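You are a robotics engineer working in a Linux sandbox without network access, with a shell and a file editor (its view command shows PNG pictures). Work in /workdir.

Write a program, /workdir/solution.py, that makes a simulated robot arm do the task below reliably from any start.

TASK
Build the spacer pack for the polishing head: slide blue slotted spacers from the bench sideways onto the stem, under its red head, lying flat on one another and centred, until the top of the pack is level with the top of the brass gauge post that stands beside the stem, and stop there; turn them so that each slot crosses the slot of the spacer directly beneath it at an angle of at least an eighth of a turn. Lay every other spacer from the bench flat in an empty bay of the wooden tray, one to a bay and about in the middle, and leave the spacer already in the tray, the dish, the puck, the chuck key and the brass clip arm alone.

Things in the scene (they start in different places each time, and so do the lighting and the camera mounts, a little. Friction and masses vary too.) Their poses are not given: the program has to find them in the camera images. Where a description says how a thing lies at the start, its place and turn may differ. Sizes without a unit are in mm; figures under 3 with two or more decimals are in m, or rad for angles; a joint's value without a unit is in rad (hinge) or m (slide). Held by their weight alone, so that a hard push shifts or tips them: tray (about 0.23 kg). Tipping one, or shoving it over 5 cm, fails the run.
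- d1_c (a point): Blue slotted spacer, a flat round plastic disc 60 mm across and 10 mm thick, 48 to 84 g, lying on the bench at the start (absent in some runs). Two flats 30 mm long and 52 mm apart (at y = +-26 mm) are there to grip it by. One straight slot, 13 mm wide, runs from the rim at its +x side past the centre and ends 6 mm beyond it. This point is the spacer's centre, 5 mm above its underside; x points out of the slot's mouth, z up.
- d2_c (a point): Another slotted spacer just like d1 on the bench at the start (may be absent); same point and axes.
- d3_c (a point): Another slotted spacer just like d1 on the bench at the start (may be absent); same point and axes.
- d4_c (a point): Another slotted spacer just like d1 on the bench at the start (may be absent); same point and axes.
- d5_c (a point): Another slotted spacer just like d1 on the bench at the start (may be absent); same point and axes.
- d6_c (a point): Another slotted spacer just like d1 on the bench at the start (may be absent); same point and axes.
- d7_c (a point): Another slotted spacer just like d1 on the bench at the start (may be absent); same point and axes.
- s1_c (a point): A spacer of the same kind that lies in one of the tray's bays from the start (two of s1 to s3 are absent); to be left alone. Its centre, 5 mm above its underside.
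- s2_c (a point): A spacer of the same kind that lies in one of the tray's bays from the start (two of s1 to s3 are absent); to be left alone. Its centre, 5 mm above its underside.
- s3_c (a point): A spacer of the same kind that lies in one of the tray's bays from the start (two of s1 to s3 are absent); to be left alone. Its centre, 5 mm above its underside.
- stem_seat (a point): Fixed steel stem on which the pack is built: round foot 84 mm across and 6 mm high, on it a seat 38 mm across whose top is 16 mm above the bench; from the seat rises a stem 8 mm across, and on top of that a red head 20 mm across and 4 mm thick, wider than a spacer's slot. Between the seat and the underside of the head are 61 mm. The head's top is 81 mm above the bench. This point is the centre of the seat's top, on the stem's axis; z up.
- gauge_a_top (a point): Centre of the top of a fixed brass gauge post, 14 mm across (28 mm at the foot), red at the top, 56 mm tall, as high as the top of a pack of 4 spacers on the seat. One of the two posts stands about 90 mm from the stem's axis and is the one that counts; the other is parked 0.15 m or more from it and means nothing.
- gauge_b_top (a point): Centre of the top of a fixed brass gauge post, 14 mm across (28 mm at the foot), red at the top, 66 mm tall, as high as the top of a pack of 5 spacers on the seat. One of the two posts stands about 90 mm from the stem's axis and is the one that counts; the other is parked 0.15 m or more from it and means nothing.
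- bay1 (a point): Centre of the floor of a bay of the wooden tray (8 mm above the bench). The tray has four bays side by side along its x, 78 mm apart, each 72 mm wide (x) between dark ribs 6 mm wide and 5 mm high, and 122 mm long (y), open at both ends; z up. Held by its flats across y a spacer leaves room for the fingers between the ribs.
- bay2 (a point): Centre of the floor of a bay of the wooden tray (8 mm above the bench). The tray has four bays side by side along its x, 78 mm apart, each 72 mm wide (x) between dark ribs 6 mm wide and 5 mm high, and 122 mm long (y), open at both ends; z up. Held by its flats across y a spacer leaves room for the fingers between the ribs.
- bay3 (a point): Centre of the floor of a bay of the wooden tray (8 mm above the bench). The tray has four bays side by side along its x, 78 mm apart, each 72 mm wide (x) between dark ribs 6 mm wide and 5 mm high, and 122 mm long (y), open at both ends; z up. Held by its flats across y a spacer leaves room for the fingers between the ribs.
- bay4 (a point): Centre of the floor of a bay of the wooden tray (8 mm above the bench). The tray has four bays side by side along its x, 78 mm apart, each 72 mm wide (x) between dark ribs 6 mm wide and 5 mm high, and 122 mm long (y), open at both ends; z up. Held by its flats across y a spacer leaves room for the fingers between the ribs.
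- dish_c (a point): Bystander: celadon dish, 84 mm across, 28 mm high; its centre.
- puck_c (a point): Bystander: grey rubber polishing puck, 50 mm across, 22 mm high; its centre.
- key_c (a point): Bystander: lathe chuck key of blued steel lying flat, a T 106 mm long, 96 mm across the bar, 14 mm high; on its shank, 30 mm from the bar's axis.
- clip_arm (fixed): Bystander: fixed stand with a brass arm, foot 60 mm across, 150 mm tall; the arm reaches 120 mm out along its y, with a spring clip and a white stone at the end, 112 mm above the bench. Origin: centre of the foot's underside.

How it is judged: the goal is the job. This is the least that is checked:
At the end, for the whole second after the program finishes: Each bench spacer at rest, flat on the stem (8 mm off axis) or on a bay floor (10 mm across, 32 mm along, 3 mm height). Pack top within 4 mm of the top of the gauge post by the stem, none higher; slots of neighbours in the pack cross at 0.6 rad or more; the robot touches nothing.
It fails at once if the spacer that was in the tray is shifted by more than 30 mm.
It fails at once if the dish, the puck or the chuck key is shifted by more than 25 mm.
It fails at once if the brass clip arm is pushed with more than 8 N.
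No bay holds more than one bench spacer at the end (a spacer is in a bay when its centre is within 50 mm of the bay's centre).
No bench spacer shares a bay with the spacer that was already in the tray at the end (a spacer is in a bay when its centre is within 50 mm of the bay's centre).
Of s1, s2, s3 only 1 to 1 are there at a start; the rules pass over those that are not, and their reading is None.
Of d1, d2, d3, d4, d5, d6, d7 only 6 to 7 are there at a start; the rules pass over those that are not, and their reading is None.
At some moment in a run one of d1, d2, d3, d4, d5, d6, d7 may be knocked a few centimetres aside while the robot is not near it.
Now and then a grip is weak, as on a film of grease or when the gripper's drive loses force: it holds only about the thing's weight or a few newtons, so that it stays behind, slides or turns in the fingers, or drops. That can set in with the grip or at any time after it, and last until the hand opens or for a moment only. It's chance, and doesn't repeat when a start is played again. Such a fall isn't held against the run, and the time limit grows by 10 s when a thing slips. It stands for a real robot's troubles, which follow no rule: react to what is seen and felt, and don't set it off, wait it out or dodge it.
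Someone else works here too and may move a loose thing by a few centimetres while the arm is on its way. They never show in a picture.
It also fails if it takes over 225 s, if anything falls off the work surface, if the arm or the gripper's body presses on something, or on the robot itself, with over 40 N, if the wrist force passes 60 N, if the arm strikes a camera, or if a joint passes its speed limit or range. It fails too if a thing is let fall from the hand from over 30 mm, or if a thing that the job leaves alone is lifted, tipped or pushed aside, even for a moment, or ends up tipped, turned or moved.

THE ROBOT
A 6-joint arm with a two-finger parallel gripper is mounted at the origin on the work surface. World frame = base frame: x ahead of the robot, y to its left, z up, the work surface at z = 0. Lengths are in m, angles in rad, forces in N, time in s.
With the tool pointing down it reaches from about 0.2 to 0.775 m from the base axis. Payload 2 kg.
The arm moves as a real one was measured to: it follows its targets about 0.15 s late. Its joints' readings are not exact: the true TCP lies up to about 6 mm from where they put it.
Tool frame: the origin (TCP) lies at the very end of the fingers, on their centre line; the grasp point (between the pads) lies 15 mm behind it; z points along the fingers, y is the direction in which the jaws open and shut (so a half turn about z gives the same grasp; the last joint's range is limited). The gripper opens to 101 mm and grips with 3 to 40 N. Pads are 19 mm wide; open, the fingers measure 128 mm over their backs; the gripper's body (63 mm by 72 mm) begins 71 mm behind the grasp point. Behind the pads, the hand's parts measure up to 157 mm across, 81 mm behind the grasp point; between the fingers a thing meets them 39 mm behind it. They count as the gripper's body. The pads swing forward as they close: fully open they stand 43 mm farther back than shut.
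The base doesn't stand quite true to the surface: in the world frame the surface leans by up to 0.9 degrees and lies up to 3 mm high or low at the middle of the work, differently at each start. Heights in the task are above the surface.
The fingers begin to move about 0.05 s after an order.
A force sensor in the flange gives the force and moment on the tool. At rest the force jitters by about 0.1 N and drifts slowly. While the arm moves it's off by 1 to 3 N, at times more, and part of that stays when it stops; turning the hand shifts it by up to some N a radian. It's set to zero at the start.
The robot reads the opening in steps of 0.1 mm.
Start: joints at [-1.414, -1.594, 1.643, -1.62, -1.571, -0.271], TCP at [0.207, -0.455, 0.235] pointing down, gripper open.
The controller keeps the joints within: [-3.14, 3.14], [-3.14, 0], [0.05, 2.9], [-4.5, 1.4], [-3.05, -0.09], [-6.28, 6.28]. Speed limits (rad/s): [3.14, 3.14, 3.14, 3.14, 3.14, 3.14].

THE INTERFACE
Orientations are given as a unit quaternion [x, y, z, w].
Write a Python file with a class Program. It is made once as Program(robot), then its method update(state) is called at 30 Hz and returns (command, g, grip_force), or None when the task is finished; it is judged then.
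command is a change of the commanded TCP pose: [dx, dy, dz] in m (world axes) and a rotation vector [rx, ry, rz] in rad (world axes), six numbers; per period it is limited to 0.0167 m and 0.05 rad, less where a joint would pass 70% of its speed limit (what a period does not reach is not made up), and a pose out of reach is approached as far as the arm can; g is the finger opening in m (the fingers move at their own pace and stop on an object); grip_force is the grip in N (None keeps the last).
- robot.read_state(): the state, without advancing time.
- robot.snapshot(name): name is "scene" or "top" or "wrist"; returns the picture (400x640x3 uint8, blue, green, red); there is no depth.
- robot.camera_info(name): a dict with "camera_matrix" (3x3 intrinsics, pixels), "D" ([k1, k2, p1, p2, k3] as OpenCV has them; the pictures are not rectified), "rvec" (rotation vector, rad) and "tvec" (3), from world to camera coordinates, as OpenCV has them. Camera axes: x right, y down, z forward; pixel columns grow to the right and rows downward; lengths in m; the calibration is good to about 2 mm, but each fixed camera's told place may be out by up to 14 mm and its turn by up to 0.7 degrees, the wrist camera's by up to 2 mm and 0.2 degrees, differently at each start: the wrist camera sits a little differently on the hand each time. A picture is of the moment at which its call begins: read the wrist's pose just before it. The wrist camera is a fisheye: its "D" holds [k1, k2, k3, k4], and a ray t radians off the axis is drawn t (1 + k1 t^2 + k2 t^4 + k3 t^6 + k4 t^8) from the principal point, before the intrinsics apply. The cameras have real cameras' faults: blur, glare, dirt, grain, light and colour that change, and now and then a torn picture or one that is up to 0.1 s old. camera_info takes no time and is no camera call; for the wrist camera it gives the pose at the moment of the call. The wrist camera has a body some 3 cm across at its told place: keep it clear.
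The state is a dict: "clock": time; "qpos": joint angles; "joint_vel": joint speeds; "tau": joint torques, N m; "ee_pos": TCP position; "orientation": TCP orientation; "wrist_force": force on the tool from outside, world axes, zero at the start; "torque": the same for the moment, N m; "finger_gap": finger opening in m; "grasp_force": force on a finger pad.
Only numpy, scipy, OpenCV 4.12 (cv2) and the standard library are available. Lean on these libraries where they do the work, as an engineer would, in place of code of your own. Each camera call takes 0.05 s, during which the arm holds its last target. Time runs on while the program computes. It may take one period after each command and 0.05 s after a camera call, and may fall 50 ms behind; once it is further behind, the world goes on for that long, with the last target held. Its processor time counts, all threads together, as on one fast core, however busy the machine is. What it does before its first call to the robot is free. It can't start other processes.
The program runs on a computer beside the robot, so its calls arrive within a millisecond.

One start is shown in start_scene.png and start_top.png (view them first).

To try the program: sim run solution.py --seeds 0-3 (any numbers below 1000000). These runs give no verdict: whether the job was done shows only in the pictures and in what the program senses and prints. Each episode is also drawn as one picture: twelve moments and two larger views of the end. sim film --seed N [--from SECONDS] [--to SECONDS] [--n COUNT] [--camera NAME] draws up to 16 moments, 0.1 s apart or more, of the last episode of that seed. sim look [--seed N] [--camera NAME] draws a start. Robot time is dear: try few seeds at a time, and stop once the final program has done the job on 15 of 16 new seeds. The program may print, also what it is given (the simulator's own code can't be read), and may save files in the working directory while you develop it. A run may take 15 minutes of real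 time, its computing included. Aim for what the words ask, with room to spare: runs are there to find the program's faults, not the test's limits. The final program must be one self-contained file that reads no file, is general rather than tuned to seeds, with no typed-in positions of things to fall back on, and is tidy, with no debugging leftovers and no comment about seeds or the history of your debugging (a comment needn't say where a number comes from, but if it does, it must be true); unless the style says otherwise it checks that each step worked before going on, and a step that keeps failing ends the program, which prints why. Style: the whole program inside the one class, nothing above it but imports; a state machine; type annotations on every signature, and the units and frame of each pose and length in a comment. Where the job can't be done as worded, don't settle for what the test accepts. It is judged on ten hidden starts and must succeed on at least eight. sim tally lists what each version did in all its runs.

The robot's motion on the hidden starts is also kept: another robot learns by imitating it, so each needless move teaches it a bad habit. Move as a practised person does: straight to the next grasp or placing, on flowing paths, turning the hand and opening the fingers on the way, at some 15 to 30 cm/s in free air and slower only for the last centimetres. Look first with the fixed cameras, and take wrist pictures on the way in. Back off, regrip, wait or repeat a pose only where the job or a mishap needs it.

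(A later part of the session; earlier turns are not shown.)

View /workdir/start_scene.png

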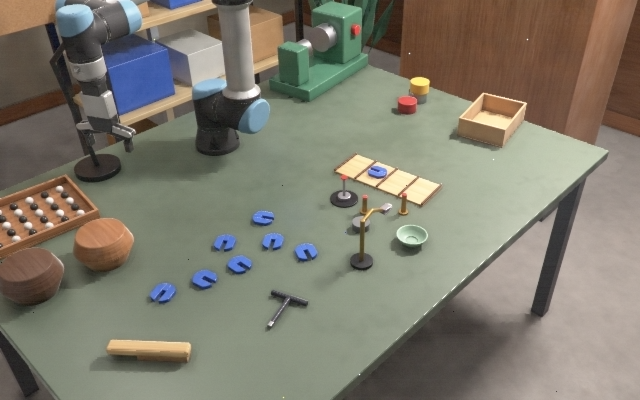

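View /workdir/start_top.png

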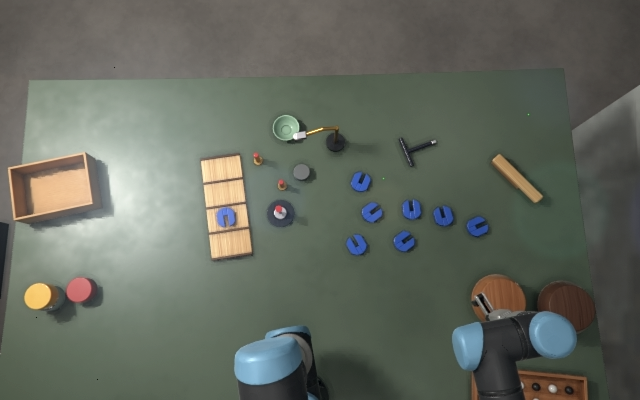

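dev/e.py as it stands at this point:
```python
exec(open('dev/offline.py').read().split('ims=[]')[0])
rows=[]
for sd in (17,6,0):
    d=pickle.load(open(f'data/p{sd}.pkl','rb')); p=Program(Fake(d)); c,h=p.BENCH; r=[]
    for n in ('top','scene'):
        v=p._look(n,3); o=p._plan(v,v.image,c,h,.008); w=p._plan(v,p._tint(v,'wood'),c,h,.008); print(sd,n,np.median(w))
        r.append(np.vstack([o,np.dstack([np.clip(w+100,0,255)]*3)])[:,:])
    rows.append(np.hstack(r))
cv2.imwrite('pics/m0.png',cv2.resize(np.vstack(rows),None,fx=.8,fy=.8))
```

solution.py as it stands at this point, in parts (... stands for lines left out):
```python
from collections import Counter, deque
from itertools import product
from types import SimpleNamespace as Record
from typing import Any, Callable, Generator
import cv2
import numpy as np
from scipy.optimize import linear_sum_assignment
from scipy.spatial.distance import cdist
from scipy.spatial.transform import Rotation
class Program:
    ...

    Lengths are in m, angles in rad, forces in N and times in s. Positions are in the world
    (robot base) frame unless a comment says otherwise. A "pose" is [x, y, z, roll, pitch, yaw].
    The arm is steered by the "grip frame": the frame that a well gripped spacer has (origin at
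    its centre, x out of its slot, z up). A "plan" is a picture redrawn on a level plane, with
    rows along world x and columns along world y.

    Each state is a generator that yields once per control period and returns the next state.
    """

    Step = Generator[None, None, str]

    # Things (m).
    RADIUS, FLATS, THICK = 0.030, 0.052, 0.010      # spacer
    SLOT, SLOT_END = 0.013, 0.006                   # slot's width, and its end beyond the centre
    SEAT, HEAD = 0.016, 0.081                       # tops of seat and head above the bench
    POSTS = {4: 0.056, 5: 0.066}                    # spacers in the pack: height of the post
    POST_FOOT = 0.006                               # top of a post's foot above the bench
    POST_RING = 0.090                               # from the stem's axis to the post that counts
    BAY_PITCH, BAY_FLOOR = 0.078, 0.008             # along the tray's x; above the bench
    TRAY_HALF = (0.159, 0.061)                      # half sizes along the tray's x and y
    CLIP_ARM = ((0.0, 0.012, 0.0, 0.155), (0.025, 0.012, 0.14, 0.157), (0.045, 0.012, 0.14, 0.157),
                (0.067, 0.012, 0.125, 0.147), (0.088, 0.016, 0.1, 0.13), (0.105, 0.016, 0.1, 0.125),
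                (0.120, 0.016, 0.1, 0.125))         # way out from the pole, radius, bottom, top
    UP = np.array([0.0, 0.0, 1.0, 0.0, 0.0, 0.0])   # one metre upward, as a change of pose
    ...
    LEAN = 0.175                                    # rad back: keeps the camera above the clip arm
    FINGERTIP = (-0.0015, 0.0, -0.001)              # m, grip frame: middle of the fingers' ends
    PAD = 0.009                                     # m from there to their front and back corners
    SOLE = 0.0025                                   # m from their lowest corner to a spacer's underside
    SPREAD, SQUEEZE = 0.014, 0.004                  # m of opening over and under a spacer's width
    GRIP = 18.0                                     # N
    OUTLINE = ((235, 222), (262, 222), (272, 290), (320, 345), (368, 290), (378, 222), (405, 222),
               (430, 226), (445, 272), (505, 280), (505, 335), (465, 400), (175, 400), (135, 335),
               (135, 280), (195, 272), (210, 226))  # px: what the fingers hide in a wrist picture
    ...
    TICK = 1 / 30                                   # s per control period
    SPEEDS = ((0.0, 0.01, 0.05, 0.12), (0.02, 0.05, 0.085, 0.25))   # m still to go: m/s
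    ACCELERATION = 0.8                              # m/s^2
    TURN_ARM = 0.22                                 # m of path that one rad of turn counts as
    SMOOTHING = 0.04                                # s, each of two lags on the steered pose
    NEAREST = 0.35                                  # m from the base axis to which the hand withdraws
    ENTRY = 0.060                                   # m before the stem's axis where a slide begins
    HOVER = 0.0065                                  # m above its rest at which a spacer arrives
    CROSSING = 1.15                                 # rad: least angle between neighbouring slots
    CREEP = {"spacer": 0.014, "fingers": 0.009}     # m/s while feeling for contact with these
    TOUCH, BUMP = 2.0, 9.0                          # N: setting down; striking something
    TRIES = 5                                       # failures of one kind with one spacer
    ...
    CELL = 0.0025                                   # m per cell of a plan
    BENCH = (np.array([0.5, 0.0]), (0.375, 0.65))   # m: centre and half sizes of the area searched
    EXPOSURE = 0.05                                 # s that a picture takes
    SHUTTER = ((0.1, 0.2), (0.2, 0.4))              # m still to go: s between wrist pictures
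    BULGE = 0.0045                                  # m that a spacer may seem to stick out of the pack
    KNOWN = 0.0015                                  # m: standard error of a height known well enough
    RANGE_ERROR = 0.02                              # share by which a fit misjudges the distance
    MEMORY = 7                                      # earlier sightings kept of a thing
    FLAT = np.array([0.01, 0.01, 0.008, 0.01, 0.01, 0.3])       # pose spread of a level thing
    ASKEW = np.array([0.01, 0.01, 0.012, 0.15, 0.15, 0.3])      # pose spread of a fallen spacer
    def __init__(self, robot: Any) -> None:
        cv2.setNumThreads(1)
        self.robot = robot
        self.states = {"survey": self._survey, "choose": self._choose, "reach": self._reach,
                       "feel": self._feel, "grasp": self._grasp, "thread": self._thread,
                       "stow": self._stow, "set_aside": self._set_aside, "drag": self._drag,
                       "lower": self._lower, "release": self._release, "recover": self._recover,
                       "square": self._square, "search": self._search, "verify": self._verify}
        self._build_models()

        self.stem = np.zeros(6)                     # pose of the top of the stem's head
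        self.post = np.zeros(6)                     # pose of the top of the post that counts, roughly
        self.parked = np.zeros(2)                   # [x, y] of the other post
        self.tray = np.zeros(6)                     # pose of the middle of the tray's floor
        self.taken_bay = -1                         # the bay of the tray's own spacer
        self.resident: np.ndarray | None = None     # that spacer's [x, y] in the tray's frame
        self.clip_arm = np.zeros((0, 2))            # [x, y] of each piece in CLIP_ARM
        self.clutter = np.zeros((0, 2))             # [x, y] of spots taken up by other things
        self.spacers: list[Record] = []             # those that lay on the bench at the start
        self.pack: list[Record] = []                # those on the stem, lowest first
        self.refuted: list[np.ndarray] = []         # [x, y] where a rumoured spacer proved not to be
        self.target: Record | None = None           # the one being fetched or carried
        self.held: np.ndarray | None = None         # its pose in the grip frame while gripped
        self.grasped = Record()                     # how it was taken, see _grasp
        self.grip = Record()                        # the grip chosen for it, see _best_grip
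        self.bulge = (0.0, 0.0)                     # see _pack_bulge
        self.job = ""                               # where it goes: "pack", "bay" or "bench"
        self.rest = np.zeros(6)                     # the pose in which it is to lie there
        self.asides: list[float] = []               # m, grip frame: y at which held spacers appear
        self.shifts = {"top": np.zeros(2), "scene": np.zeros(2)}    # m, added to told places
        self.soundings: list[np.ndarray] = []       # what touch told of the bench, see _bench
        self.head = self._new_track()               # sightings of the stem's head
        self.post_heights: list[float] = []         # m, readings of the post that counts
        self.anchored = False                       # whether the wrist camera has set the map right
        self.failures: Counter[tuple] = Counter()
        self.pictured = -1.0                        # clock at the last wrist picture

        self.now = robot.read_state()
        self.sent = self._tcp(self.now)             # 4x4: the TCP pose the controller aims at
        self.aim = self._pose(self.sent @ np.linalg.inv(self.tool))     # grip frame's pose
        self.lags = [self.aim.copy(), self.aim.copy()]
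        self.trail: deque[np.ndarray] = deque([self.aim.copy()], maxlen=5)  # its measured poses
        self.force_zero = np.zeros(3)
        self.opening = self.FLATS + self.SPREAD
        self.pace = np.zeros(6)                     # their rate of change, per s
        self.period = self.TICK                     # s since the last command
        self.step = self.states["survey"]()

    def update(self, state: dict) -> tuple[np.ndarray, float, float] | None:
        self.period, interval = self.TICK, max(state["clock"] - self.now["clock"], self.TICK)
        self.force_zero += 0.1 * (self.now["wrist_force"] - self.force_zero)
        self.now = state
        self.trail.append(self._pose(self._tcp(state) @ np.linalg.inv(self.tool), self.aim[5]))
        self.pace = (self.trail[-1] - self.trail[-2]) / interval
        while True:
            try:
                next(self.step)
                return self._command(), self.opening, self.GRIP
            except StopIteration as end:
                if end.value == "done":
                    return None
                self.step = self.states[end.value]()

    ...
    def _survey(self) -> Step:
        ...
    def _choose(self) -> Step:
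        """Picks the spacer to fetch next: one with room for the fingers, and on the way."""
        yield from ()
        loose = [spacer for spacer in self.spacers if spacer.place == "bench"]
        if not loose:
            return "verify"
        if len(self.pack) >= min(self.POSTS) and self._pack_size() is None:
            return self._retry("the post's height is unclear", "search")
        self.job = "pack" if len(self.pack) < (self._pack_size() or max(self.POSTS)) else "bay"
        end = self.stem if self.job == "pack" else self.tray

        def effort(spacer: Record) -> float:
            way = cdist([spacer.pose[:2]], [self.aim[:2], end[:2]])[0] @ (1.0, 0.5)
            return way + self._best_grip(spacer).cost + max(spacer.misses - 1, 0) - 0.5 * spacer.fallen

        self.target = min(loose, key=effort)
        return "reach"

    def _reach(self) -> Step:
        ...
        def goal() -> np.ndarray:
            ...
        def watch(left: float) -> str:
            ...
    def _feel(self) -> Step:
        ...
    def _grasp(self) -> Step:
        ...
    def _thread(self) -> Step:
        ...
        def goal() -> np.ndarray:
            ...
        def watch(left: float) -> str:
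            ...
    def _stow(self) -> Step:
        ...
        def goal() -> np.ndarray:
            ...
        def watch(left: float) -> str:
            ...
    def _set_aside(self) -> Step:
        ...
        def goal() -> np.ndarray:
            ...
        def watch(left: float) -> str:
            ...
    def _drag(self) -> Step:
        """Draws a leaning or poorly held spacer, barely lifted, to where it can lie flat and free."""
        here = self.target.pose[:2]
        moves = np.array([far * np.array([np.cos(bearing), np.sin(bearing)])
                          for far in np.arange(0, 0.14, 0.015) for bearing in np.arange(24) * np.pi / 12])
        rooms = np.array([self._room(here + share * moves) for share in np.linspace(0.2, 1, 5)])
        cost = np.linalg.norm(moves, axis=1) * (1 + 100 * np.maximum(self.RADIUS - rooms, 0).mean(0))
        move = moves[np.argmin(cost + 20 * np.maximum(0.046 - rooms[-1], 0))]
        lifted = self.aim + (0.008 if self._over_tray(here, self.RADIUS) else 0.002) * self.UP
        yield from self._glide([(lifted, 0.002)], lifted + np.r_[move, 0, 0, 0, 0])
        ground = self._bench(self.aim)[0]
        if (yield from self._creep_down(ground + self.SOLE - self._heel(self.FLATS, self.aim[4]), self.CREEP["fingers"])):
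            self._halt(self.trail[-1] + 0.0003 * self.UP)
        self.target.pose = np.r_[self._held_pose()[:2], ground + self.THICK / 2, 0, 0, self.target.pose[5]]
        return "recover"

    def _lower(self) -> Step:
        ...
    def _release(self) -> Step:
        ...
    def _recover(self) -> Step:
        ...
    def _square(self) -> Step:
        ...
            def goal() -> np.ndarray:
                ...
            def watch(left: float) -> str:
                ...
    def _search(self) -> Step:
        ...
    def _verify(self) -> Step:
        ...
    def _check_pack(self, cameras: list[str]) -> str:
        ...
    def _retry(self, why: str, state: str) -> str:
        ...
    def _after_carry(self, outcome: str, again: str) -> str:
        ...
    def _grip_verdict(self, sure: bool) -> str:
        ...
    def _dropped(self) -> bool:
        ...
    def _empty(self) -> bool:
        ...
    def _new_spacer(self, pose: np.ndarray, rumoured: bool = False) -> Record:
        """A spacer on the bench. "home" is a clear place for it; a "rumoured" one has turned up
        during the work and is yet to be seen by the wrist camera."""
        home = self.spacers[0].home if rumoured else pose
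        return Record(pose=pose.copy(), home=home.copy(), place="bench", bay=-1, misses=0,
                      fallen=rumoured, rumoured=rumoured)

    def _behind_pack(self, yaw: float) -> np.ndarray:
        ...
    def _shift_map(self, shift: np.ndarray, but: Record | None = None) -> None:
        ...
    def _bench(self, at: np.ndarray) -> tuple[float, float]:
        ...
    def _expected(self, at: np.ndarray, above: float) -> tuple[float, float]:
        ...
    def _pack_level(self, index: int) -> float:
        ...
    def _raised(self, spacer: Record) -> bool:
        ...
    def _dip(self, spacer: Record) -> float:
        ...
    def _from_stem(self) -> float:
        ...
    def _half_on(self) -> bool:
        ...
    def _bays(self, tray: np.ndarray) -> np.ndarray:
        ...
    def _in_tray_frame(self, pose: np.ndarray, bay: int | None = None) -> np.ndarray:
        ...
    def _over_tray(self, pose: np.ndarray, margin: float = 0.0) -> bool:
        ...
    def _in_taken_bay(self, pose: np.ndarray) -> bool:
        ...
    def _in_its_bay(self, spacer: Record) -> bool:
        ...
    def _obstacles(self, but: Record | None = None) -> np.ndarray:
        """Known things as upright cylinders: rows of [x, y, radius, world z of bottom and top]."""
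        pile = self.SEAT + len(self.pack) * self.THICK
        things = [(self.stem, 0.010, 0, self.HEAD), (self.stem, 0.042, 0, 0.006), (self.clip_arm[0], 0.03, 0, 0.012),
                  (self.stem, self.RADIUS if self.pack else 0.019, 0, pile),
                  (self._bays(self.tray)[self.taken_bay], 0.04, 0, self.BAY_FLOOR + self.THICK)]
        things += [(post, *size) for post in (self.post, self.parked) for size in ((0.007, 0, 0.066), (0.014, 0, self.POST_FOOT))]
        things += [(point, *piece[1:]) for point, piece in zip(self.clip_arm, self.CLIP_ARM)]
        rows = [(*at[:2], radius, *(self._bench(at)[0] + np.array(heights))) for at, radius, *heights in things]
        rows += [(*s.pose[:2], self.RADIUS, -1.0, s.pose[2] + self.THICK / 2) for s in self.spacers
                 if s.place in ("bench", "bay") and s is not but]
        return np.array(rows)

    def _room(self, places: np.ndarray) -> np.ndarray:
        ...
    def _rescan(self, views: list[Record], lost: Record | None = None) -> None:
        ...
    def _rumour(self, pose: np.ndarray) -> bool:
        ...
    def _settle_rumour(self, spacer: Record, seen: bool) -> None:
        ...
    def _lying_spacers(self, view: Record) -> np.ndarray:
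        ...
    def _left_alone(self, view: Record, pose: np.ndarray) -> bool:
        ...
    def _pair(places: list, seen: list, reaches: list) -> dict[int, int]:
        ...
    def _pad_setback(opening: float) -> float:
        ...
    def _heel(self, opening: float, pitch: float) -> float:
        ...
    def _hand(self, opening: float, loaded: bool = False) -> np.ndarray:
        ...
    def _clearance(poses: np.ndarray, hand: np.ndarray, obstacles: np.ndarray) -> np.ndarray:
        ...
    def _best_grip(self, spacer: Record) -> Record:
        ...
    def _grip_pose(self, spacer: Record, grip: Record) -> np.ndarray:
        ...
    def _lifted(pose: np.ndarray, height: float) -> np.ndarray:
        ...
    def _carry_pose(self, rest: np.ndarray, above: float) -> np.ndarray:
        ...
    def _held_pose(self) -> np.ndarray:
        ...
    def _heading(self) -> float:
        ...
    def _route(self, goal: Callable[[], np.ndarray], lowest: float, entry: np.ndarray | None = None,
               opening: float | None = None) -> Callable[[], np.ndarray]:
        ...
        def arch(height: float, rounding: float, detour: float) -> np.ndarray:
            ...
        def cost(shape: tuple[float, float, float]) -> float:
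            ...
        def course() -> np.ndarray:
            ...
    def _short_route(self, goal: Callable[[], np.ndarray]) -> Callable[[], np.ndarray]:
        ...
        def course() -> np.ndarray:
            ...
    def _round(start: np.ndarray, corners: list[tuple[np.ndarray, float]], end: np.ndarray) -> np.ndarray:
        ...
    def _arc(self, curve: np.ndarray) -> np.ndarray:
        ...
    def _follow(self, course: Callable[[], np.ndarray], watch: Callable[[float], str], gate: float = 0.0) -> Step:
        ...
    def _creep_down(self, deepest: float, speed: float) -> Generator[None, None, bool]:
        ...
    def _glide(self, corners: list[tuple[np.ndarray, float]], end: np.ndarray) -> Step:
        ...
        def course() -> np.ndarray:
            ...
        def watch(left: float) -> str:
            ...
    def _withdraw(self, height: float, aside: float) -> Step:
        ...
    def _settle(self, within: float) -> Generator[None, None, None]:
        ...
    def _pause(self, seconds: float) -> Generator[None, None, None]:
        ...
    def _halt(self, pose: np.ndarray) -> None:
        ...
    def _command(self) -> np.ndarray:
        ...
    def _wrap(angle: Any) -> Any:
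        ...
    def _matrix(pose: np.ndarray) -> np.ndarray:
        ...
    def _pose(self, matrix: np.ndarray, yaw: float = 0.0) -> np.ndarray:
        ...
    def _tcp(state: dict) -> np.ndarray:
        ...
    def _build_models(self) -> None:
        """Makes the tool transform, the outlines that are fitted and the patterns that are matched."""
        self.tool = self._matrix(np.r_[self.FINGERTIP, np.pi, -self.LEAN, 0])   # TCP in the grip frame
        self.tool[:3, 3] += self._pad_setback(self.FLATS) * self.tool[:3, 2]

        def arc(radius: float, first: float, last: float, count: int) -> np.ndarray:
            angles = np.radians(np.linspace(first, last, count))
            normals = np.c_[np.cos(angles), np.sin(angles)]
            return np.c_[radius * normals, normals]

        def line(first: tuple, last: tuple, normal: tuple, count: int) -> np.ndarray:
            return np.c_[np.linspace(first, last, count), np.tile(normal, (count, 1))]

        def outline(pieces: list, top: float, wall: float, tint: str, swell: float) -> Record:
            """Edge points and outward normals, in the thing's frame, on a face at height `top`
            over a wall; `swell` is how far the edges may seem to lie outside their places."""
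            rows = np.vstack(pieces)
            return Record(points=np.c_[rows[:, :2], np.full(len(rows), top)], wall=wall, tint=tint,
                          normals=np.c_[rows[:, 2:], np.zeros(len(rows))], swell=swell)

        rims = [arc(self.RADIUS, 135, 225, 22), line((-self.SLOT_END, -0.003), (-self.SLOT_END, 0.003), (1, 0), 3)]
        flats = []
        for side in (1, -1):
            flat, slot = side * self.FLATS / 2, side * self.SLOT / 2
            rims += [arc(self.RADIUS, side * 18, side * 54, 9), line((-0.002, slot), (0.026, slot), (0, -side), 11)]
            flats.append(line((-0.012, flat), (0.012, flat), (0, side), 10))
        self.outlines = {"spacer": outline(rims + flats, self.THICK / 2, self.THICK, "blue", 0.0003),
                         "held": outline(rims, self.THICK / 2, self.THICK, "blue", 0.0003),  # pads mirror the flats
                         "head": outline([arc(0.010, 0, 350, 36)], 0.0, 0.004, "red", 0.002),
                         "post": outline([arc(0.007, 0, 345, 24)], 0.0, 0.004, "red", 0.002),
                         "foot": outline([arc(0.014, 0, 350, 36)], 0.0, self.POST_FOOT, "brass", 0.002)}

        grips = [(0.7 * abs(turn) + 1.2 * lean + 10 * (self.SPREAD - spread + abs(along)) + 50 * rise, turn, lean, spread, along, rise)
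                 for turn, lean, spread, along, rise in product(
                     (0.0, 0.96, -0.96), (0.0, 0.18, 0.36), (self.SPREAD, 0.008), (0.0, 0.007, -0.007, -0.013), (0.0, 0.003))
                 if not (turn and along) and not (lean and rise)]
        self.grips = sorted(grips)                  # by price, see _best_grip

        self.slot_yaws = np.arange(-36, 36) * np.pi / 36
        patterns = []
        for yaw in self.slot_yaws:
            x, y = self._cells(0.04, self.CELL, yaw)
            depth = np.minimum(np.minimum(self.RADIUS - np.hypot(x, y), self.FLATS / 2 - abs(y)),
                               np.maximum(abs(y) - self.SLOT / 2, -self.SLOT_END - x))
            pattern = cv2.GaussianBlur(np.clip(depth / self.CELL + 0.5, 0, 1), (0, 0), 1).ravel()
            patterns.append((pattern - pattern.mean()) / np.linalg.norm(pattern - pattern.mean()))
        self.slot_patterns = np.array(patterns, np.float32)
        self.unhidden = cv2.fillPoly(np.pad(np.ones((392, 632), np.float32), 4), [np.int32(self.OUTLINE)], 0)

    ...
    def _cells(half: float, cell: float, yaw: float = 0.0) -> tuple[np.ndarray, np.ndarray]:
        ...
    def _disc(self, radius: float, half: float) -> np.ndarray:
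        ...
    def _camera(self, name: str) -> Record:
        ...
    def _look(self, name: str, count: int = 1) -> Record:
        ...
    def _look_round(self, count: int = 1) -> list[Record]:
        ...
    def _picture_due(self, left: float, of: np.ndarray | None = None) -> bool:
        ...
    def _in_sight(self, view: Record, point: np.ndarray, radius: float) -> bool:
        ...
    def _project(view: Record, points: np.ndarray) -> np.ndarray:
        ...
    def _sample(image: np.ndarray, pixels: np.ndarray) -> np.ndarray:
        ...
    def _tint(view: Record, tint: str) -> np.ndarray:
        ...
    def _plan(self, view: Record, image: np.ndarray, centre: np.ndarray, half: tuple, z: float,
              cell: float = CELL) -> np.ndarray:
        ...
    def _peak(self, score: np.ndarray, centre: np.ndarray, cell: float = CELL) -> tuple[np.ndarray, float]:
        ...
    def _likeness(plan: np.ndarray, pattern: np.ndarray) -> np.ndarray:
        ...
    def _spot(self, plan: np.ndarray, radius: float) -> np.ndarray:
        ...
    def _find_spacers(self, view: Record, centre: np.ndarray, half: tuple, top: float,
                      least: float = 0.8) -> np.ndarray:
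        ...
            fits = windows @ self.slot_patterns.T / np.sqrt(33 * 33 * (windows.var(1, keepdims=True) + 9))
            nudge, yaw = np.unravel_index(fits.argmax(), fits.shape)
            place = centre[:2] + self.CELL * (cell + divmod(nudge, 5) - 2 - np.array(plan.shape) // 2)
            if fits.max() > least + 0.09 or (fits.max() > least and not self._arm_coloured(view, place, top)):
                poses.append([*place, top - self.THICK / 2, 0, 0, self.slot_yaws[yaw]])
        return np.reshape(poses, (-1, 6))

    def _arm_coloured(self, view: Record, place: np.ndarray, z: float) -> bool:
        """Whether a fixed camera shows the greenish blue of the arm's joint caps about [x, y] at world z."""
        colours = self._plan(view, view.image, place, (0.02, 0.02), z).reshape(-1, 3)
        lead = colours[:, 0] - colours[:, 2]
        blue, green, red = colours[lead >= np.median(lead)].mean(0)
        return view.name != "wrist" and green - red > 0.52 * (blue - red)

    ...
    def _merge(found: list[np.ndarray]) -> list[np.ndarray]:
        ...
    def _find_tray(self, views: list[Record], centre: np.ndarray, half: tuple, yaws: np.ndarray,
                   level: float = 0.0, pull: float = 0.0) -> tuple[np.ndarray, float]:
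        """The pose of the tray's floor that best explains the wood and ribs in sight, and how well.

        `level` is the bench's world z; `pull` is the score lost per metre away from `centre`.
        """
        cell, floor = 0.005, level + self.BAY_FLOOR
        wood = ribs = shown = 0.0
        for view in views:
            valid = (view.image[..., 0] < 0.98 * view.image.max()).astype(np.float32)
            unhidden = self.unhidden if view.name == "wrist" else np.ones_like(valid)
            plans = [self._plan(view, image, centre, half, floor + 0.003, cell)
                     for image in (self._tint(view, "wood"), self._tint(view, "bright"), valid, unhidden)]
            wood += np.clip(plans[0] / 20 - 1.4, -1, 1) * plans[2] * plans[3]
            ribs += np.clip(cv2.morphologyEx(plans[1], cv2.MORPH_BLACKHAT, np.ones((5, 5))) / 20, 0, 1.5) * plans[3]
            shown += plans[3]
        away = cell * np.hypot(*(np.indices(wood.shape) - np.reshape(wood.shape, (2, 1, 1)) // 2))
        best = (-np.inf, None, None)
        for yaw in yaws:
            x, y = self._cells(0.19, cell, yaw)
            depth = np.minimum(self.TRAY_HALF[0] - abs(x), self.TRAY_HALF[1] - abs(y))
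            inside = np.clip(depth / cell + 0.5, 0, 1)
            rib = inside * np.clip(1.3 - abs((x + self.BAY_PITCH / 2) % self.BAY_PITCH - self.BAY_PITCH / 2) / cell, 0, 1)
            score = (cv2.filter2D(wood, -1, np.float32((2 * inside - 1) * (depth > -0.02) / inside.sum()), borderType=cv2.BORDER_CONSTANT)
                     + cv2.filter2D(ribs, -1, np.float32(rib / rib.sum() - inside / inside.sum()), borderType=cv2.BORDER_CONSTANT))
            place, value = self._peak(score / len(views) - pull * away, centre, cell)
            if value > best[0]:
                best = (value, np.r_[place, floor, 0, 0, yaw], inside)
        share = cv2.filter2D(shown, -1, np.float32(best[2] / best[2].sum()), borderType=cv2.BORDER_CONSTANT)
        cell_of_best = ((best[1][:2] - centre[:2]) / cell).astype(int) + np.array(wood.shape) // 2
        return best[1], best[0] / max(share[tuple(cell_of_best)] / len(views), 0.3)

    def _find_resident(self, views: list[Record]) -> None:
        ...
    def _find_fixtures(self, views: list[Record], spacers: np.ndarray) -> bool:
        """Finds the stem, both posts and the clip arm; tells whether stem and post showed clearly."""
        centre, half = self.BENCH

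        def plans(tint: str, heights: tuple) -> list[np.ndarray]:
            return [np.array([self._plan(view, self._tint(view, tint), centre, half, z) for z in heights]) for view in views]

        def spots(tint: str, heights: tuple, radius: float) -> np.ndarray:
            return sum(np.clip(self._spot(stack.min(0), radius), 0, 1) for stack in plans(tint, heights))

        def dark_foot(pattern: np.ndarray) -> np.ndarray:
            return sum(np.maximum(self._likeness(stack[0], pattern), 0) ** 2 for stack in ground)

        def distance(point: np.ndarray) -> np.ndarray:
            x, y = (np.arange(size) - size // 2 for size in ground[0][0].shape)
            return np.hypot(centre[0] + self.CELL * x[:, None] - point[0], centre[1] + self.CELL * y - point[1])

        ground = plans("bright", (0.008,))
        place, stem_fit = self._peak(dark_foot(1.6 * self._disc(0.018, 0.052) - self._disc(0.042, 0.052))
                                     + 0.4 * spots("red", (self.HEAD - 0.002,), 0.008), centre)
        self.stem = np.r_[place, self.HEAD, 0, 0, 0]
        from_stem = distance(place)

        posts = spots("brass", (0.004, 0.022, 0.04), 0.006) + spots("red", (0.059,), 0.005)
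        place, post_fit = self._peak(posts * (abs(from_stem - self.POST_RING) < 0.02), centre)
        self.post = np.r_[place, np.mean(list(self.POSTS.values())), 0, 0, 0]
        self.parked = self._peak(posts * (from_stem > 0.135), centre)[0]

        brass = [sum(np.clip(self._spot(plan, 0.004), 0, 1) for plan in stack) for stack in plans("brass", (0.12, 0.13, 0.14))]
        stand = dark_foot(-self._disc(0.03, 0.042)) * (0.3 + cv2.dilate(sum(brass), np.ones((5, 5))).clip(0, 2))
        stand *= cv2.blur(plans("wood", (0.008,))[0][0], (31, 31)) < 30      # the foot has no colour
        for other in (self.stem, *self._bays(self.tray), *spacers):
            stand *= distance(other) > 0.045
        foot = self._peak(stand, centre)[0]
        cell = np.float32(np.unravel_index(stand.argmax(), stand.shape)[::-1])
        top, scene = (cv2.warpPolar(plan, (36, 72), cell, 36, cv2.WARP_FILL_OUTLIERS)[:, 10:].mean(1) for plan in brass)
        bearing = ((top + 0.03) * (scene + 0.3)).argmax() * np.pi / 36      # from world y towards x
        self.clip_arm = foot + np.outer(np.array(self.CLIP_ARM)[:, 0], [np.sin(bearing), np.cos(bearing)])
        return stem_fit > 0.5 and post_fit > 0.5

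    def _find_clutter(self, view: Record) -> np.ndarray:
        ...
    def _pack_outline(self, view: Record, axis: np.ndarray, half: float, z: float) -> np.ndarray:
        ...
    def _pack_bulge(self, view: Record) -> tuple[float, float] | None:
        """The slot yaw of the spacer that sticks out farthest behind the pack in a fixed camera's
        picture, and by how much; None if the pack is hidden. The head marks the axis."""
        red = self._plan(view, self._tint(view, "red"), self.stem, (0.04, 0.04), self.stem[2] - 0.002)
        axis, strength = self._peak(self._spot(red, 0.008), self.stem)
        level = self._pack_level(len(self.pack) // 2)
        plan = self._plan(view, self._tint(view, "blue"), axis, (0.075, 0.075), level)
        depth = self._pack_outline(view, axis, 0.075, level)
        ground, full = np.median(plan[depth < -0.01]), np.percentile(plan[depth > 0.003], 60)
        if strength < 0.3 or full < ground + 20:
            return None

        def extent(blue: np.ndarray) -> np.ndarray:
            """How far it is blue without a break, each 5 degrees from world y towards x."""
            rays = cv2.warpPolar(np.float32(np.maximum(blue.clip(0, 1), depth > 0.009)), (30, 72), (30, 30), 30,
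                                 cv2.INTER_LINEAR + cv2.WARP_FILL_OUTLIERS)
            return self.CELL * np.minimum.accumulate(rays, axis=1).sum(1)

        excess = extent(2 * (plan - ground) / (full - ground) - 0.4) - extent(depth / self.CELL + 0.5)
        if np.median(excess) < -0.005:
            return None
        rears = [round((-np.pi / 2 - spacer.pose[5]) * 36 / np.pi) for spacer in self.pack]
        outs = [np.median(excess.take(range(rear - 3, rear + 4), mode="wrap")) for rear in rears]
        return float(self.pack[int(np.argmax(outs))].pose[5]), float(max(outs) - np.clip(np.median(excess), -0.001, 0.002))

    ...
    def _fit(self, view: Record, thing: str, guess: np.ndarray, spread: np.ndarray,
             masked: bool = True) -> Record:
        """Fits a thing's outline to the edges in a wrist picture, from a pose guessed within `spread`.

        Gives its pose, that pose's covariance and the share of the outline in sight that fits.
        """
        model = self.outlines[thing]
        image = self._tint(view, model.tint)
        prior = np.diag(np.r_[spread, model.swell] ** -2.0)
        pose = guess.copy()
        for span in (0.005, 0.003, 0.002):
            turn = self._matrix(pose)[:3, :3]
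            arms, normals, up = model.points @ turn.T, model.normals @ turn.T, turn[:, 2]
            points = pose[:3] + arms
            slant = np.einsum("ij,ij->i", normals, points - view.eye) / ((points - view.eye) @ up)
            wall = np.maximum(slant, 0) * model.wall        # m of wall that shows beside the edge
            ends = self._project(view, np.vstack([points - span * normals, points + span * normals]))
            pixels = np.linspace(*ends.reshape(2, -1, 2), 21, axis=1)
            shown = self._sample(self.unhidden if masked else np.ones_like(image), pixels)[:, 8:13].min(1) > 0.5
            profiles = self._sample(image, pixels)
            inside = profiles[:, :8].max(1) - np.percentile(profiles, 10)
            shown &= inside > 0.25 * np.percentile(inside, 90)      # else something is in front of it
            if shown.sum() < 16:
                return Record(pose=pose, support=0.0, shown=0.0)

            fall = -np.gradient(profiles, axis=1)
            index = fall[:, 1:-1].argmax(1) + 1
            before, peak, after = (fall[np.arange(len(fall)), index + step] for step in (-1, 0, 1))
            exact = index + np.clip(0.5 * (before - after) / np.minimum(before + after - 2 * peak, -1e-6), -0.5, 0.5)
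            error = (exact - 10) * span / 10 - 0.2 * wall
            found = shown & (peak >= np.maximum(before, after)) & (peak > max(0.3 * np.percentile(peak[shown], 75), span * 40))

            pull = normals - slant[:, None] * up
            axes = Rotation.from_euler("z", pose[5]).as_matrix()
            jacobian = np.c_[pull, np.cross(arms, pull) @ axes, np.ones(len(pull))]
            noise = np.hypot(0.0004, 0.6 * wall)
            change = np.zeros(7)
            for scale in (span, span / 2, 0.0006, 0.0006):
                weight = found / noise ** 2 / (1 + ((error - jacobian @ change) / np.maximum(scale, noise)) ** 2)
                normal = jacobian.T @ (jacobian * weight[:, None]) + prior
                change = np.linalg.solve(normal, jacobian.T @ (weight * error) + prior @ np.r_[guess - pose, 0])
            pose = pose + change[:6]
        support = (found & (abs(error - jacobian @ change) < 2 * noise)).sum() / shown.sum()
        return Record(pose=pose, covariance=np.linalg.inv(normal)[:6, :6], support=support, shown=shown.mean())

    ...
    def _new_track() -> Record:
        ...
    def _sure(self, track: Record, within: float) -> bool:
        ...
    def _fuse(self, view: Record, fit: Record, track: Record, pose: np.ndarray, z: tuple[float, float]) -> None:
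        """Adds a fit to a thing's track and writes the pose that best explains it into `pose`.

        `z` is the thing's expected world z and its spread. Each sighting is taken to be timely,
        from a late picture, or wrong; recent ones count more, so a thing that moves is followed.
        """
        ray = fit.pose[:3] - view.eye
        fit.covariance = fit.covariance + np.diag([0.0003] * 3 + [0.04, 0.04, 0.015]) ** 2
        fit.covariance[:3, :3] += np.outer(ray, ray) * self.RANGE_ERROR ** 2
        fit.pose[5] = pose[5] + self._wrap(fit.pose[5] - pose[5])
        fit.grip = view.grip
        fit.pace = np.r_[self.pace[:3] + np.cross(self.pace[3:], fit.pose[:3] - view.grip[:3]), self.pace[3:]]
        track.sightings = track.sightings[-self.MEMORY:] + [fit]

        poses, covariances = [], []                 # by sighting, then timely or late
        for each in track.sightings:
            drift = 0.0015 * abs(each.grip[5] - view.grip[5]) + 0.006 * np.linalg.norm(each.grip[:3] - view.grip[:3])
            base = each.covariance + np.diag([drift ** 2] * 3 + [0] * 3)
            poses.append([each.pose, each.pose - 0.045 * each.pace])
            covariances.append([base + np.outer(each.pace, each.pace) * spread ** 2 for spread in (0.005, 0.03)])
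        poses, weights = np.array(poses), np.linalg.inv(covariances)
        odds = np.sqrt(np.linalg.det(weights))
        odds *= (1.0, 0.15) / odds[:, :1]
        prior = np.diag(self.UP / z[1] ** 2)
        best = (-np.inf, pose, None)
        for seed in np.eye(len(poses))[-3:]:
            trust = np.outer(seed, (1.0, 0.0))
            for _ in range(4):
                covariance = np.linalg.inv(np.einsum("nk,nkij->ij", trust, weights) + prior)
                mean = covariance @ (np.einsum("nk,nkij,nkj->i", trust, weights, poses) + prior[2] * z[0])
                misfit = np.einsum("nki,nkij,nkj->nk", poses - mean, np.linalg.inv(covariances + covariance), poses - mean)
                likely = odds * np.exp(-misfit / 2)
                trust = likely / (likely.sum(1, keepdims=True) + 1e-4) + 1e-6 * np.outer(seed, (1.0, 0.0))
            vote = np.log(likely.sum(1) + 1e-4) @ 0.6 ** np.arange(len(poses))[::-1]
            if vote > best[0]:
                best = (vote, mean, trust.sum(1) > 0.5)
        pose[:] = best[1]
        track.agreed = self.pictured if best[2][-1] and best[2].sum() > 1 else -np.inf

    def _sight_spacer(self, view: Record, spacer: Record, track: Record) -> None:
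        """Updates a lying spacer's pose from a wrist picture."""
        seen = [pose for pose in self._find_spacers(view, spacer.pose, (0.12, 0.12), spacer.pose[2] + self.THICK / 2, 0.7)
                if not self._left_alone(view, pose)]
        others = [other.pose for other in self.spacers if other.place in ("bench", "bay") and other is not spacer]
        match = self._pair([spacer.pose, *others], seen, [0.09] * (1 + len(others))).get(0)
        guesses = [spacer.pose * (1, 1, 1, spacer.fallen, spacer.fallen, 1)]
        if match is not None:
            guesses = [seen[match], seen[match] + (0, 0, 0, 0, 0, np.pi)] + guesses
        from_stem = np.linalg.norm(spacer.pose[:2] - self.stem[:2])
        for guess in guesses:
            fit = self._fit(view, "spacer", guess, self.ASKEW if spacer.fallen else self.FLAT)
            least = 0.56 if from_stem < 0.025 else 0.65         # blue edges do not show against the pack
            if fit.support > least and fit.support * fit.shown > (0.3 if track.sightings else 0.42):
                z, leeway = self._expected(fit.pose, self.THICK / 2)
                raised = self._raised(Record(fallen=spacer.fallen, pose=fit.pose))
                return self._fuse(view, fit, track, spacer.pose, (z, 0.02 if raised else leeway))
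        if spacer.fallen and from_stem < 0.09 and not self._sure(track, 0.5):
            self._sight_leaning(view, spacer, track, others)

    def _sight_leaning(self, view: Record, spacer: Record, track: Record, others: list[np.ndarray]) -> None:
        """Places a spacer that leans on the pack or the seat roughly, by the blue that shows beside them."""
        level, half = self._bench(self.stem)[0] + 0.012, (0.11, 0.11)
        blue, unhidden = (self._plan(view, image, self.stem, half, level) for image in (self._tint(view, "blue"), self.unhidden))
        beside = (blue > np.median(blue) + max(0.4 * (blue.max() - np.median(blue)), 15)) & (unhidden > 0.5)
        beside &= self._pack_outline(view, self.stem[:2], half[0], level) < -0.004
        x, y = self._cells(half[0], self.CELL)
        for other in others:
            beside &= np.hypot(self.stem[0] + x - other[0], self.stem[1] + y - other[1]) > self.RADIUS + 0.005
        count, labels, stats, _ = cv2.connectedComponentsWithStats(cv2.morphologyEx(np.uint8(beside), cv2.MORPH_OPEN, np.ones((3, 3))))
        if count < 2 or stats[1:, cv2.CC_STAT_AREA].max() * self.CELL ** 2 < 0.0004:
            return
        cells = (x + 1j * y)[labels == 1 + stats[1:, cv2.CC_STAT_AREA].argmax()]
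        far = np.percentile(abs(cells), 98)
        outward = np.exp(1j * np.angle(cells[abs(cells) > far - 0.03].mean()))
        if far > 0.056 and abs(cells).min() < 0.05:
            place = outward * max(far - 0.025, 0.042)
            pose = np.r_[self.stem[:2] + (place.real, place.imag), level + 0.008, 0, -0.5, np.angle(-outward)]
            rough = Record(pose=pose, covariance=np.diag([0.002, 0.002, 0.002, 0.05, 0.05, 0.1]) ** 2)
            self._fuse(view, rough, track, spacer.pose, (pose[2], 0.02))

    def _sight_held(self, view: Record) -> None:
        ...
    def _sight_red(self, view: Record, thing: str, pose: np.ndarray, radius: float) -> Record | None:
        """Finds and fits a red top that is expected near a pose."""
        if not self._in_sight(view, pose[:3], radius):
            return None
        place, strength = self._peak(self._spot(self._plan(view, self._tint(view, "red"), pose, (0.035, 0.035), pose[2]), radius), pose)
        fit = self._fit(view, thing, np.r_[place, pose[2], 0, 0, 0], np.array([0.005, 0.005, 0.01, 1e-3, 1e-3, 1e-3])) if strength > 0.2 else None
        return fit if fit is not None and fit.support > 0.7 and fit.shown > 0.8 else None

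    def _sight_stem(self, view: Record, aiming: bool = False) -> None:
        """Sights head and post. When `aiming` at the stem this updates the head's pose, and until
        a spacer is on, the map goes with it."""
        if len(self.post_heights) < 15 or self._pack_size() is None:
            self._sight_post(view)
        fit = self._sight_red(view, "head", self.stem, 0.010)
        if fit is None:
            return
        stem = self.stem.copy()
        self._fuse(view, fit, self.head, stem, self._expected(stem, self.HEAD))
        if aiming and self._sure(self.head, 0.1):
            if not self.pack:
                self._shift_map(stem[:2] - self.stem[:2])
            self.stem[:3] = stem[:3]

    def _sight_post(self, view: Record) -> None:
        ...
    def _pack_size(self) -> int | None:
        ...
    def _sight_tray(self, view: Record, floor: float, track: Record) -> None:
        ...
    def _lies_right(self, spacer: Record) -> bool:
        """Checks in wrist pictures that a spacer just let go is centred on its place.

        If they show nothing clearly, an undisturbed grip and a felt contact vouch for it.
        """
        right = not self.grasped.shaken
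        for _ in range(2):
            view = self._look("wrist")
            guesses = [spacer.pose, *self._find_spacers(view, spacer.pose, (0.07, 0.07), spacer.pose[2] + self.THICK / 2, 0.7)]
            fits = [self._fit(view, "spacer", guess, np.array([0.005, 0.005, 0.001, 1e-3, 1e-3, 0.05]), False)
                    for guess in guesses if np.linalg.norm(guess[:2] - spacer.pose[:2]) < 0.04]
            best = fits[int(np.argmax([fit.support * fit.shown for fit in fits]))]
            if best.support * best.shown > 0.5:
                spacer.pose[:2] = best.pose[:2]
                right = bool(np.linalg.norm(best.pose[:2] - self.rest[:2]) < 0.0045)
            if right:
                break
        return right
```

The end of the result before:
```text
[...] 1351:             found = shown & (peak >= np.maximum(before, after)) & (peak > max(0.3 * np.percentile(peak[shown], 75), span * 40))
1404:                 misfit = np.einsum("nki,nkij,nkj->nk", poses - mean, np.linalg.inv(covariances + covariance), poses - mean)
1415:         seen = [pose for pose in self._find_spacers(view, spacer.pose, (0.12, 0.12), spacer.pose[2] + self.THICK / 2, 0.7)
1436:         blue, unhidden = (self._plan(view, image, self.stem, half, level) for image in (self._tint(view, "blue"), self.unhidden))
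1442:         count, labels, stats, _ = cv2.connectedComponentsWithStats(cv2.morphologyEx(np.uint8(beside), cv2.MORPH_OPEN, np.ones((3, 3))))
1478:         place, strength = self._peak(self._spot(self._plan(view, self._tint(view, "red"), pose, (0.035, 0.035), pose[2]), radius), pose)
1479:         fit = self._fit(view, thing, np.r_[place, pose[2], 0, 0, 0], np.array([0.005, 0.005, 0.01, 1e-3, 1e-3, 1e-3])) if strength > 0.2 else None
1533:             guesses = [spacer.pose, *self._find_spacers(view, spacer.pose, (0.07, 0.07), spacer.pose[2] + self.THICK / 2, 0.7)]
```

```bash
cd /workdir && cat > /tmp/e.py <<'EOF'
exec(open('dev/ed.py').read())
rep('''        if (yield from self._creep_down(ground + self.SOLE - self._heel(self.FLATS, self.aim[4]), self.CREEP["fingers"])):
''','''        deepest = ground + self.SOLE - self._heel(self.FLATS, self.aim[4])
        if (yield from self._creep_down(deepest, self.CREEP["fingers"])):
''')
rep('''        things += [(post, *size) for post in (self.post, self.parked) for size in ((0.007, 0, 0.066), (0.014, 0, self.POST_FOOT))]
''','''        for post in (self.post, self.parked):
            things += [(post, 0.007, 0, max(self.POSTS.values())), (post, 0.014, 0, self.POST_FOOT)]
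''')
between('''        grips = [(0.7 * abs(turn)''','''        self.slot_yaws =''','''        options = product((0.0, 0.96, -0.96),               # rad turned from the flats
                          (0.0, 0.18, 0.36),                # rad leaning further back
                          (self.SPREAD, 0.008),             # m of opening over the spacer's width
                          (0.0, 0.007, -0.007, -0.013),     # m along the spacer's x
                          (0.0, 0.003))                     # m higher
        self.grips = sorted((0.7 * abs(turn) + 1.2 * lean + 10 * (self.SPREAD - spread + abs(along)) + 50 * rise,
                             turn, lean, spread, along, rise)       # by price, see _best_grip
                            for turn, lean, spread, along, rise in options
                            if not (turn and along) and not (lean and rise))

''')
between('''            rib = inside * np.clip(1.3''','''            place, value =''','''            off_rib = abs((x + self.BAY_PITCH / 2) % self.BAY_PITCH - self.BAY_PITCH / 2)
            rib = inside * np.clip(1.3 - off_rib / cell, 0, 1)
            score = (matched(wood, (2 * inside - 1) * (depth > -0.02) / inside.sum())
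                     + matched(ribs, rib / rib.sum() - inside / inside.sum()))
''')
rep('''        share = cv2.filter2D(shown, -1, np.float32(best[2] / best[2].sum()), borderType=cv2.BORDER_CONSTANT)
''','''        share = matched(shown, best[2] / best[2].sum())
''')
rep('''        cell, floor = 0.005, level + self.BAY_FLOOR
''','''        def matched(plan: np.ndarray, pattern: np.ndarray) -> np.ndarray:
            return cv2.filter2D(plan, -1, np.float32(pattern), borderType=cv2.BORDER_CONSTANT)

        cell, floor = 0.005, level + self.BAY_FLOOR
''')
rep('''            return [np.array([self._plan(view, self._tint(view, tint), centre, half, z) for z in heights]) for view in views]''',
'''            return [np.array([self._plan(view, self._tint(view, tint), centre, half, z) for z in heights])
                    for view in views]''')
rep('''for plan in stack) for stack in plans("brass", (0.12, 0.13, 0.14))]''','''for plan in stack)
                 for stack in plans("brass", (0.12, 0.13, 0.14))]''')
rep('''        return float(self.pack[int(np.argmax(outs))].pose[5]), float(max(outs) - np.clip(np.median(excess), -0.001, 0.002))''',
'''        blur = np.clip(np.median(excess), -0.001, 0.002)        # m by which the whole outline seems too large
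        return float(self.pack[int(np.argmax(outs))].pose[5]), float(max(outs) - blur)''')
rep('''            found = shown & (peak >= np.maximum(before, after)) & (peak > max(0.3 * np.percentile(peak[shown], 75), span * 40))''',
'''            faintest = max(0.3 * np.percentile(peak[shown], 75), span * 40)
            found = shown & (peak >= np.maximum(before, after)) & (peak > faintest)''')
rep('''                misfit = np.einsum("nki,nkij,nkj->nk", poses - mean, np.linalg.inv(covariances + covariance), poses - mean)''',
'''                off = poses - mean
                misfit = np.einsum("nki,nkij,nkj->nk", off, np.linalg.inv(covariances + covariance), off)''')
rep('''        seen = [pose for pose in self._find_spacers(view, spacer.pose, (0.12, 0.12), spacer.pose[2] + self.THICK / 2, 0.7)
                if not self._left_alone(view, pose)]''','''        seen = [pose for pose in self._spacers_near(view, spacer.pose, 0.12) if not self._left_alone(view, pose)]''')
rep('''*self._find_spacers(view, spacer.pose, (0.07, 0.07), spacer.pose[2] + self.THICK / 2, 0.7)]''','''*self._spacers_near(view, spacer.pose, 0.07)]''')
rep('''    def _arm_coloured(''','''    def _spacers_near(self, view: Record, pose: np.ndarray, half: float) -> np.ndarray:
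        """Poses of likely spacers that lie level with a pose, in a square of this half size about it."""
        return self._find_spacers(view, pose, (half, half), pose[2] + self.THICK / 2, 0.7)

    def _arm_coloured(''')
rep('''        blue, unhidden = (self._plan(view, image, self.stem, half, level) for image in (self._tint(view, "blue"), self.unhidden))
        beside = (blue > np.median(blue) + max(0.4 * (blue.max() - np.median(blue)), 15)) & (unhidden > 0.5)
''','''        blue = self._plan(view, self._tint(view, "blue"), self.stem, half, level)
        beside = blue > np.median(blue) + max(0.4 * (blue.max() - np.median(blue)), 15)
        beside &= self._plan(view, self.unhidden, self.stem, half, level) > 0.5
''')
rep('''        count, labels, stats, _ = cv2.connectedComponentsWithStats(cv2.morphologyEx(np.uint8(beside), cv2.MORPH_OPEN, np.ones((3, 3))))
''','''        patches = cv2.morphologyEx(np.uint8(beside), cv2.MORPH_OPEN, np.ones((3, 3)))
        count, labels, stats, _ = cv2.connectedComponentsWithStats(patches)
''')
between('''        place, strength = self._peak(self._spot(self._plan(view, self._tint(view, "red"), pose''','''    def _sight_stem(''','''        red = self._plan(view, self._tint(view, "red"), pose, (0.035, 0.035), pose[2])
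        place, strength = self._peak(self._spot(red, radius), pose)
        if strength <= 0.2:
            return None
        fit = self._fit(view, thing, np.r_[place, pose[2], 0, 0, 0], np.array([0.005, 0.005, 0.01, 1e-3, 1e-3, 1e-3]))
        return fit if fit.support > 0.7 and fit.shown > 0.8 else None

''')
rep('''        self.force_zero = np.zeros(3)
        self.opening = self.FLATS + self.SPREAD
        self.pace = np.zeros(6)                     # their rate of change, per s
''','''        self.pace = np.zeros(6)                     # their rate of change, per s
        self.force_zero = np.zeros(3)               # N, world axes: the wrist force's slow offset
        self.opening = self.FLATS + self.SPREAD     # m, ordered of the fingers
''')
rep('''        self.lags = [self.aim.copy(), self.aim.copy()]
        self.trail''','''        self.lags = [self.aim.copy(), self.aim.copy()]                  # that pose, smoothed
        self.trail''')
rep('''        self.failures: Counter[tuple] = Counter()
''','''        self.failures: Counter[tuple] = Counter()   # by reason and spacer, see _retry
''')
rep('''        self.refuted: list[np.ndarray] = []         # [x, y] where a rumoured spacer proved not to be
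        self.target: Record | None = None           # the one being fetched or carried
        self.held: np.ndarray | None = None         # its pose in the grip frame while gripped
        self.grasped = Record()                     # how it was taken, see _grasp
        self.grip = Record()                        # the grip chosen for it, see _best_grip
        self.bulge = (0.0, 0.0)                     # see _pack_bulge
        self.job = ""                               # where it goes: "pack", "bay" or "bench"
        self.rest = np.zeros(6)                     # the pose in which it is to lie there
''','''        self.bulge = (0.0, 0.0)                     # rad, m: what sticks out of it, see _pack_bulge
        self.refuted: list[np.ndarray] = []         # [x, y] where a rumoured spacer proved not to be

        self.target: Record | None = None           # the spacer being fetched or carried
        self.held: np.ndarray | None = None         # its pose in the grip frame while gripped
        self.grasped = Record()                     # how it was taken, see _grasp
        self.grip = Record()                        # the grip chosen for it, see _best_grip
        self.job = ""                               # where it goes: "pack", "bay" or "bench"
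        self.rest = np.zeros(6)                     # the pose in which it is to lie there

''')
rep('''# m, added to told places''','''# [dx, dy] added to the cameras' told places''')
rep('''        yield from ()
''','''        yield from ()                               # choosing takes no time
''')
rep('''    def update(self, state: dict) -> tuple[np.ndarray, float, float] | None:
''','''    def update(self, state: dict) -> tuple[np.ndarray, float, float] | None:
        """Runs the states for one period: the TCP's change (m, rad, world axes), opening (m) and grip (N)."""
''')
rep('''    Each state is a generator that yields once per control period and returns the next state.
''','''    Each state is a generator that yields once per control period and returns the next state:

        survey > choose > reach > (feel) > grasp > thread or stow > lower > release > choose ... verify

    Mishaps lead through set_aside, drag, recover, square or search, and from there back to choose.
''')
rep('''        """A spacer on the bench. "home" is a clear place for it; a "rumoured" one has turned up
        during the work and is yet to be seen by the wrist camera."""''','''        """A spacer on the bench, with its pose and a "home" pose where there is room for it.

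        Its "place" is "bench", "hand", "pack" or "bay". A "fallen" one may lean or lie on something;
        a "rumoured" one has turned up during the work and is yet to be seen by the wrist camera.
        """''')
save()
EOF
python3 /tmp/e.py; awk 'length>120{print FNR": "$0}' solution.py; python3 - <<'EOF'
import ast,re
src=open('/workdir/solution.py').read(); t=ast.parse(src)
print([type(n).__name__ for n in t.body])
for n in ast.walk(t):
    if isinstance(n,ast.Lambda): print('lambda',n.lineno)
    if isinstance(n,ast.FunctionDef):
        if n.returns is None or any(a.annotation is None and a.arg!='self' for a in n.args.args): print('unannotated',n.name)
cls=t.body[-1]
for n in cls.body:
    if isinstance(n,ast.FunctionDef):
        if not ast.get_docstring(n): print('nodoc',n.name)
        if len(re.findall(r'\.'+n.name+r'\b',src))==0: print('unused',n.name)
    if isinstance(n,ast.Assign):
        for x in ast.walk(n.targets[0]):
            if isinstance(x,ast.Name) and len(re.findall(r'\b'+x.id+r'\b',src))<2: print('unused const',x.id)
for a in set(re.findall(r'self\.([a-z_]+) ?[:=]',src)):
    if len(re.findall(r'self\.'+a+r'\b',src))<2: print('unused attr',a)
EOF
sed -n '/def _feel/,/def _thread/p' solution.py | tail -45
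```

```text
['ImportFrom', 'ImportFrom', 'ImportFrom', 'ImportFrom', 'Import', 'Import', 'ImportFrom', 'ImportFrom', 'ImportFrom', 'ClassDef']
nodoc __init__
unused __init__
unused update
nodoc _over_tray
nodoc _in_taken_bay
nodoc _in_its_bay
nodoc _pause
nodoc _wrap
nodoc _matrix
nodoc _disc
nodoc _sample
nodoc _sure
            spacer.pose[2] = min(level + self.THICK / 2, spacer.pose[2] + 0.002 if raised else np.inf)
            if not raised:
                self.soundings.append(np.r_[1.0, spacer.pose[:2] - self.BENCH[0], level])
            self._halt(np.r_[self.aim[:2], level + self.SOLE - self._heel(self.grip.width, self.aim[4]), self.aim[3:]])
        elif raised:
            self.aim = self._grip_pose(spacer, self.grip) - (0.001 + self._dip(spacer)) * self.UP
        else:
            return self._retry("the bench is not where it was seen", "search")
        return "grasp"

    def _grasp(self) -> Step:
        """Shuts the fingers, unless the pack needs mending first, and checks the hold by its width."""
        spacer, grip = self.target, self.grip
        if self.job == "pack" and self.pack and not any(s.fallen for s in self.spacers):
            mend = self._check_pack(["top"])
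            if mend in ("square", "choose"):
                return self._retry("the pack has been disturbed", mend)
        yield from self._settle(0.0015)
        self.opening = grip.width - self.SQUEEZE
        began, gap, zero = self.now["clock"], np.inf, self.force_zero[2]
        while self.now["clock"] < began + (0.2 if gap - self.now["finger_gap"] < 0.0002 else 1.0):
            gap = self.now["finger_gap"]
            if self.now["wrist_force"][2] - zero > self.BUMP:       # the pads swing onto the bench
                self._halt(self.aim + 0.0004 * self.UP)
            yield
        gap = self.now["finger_gap"]
        if self._empty():
            spacer.misses += 1
            return self._retry("the fingers caught nothing", "recover")
        leaning = self._dip(spacer) > (0.0025 if self.job == "pack" else 0.006)
        shallow = gap < grip.width - (0.0016 if grip.plain else 0.0026)     # pads sink further over an edge
        spacer.pose[3:] = 0, 0, self.trail[-1][5] - grip.turn               # the pads have squared it
        self.held = self._pose(np.linalg.inv(self._matrix(self.trail[-1])) @ self._matrix(spacer.pose))
        self.held[1] = np.median(self.asides or [0.0])
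        self.grasped = Record(gap=gap, pose=spacer.pose.copy(), held=self.held.copy(),
                              shaken=self._raised(spacer), askew=0)
        spacer.place, spacer.bay = "hand", -1
        if leaning or shallow:
            spacer.misses += shallow
            return self._retry("a spacer leans" if leaning else "the fingers did not get a full hold", "drag")
        if gap > grip.width + 0.002 or (self.job == "pack" and not grip.plain):
            return self._retry("a spacer is not held squarely", "set_aside")
        return "thread" if self.job == "pack" else "stow"

    def _thread(self) -> Step:
```

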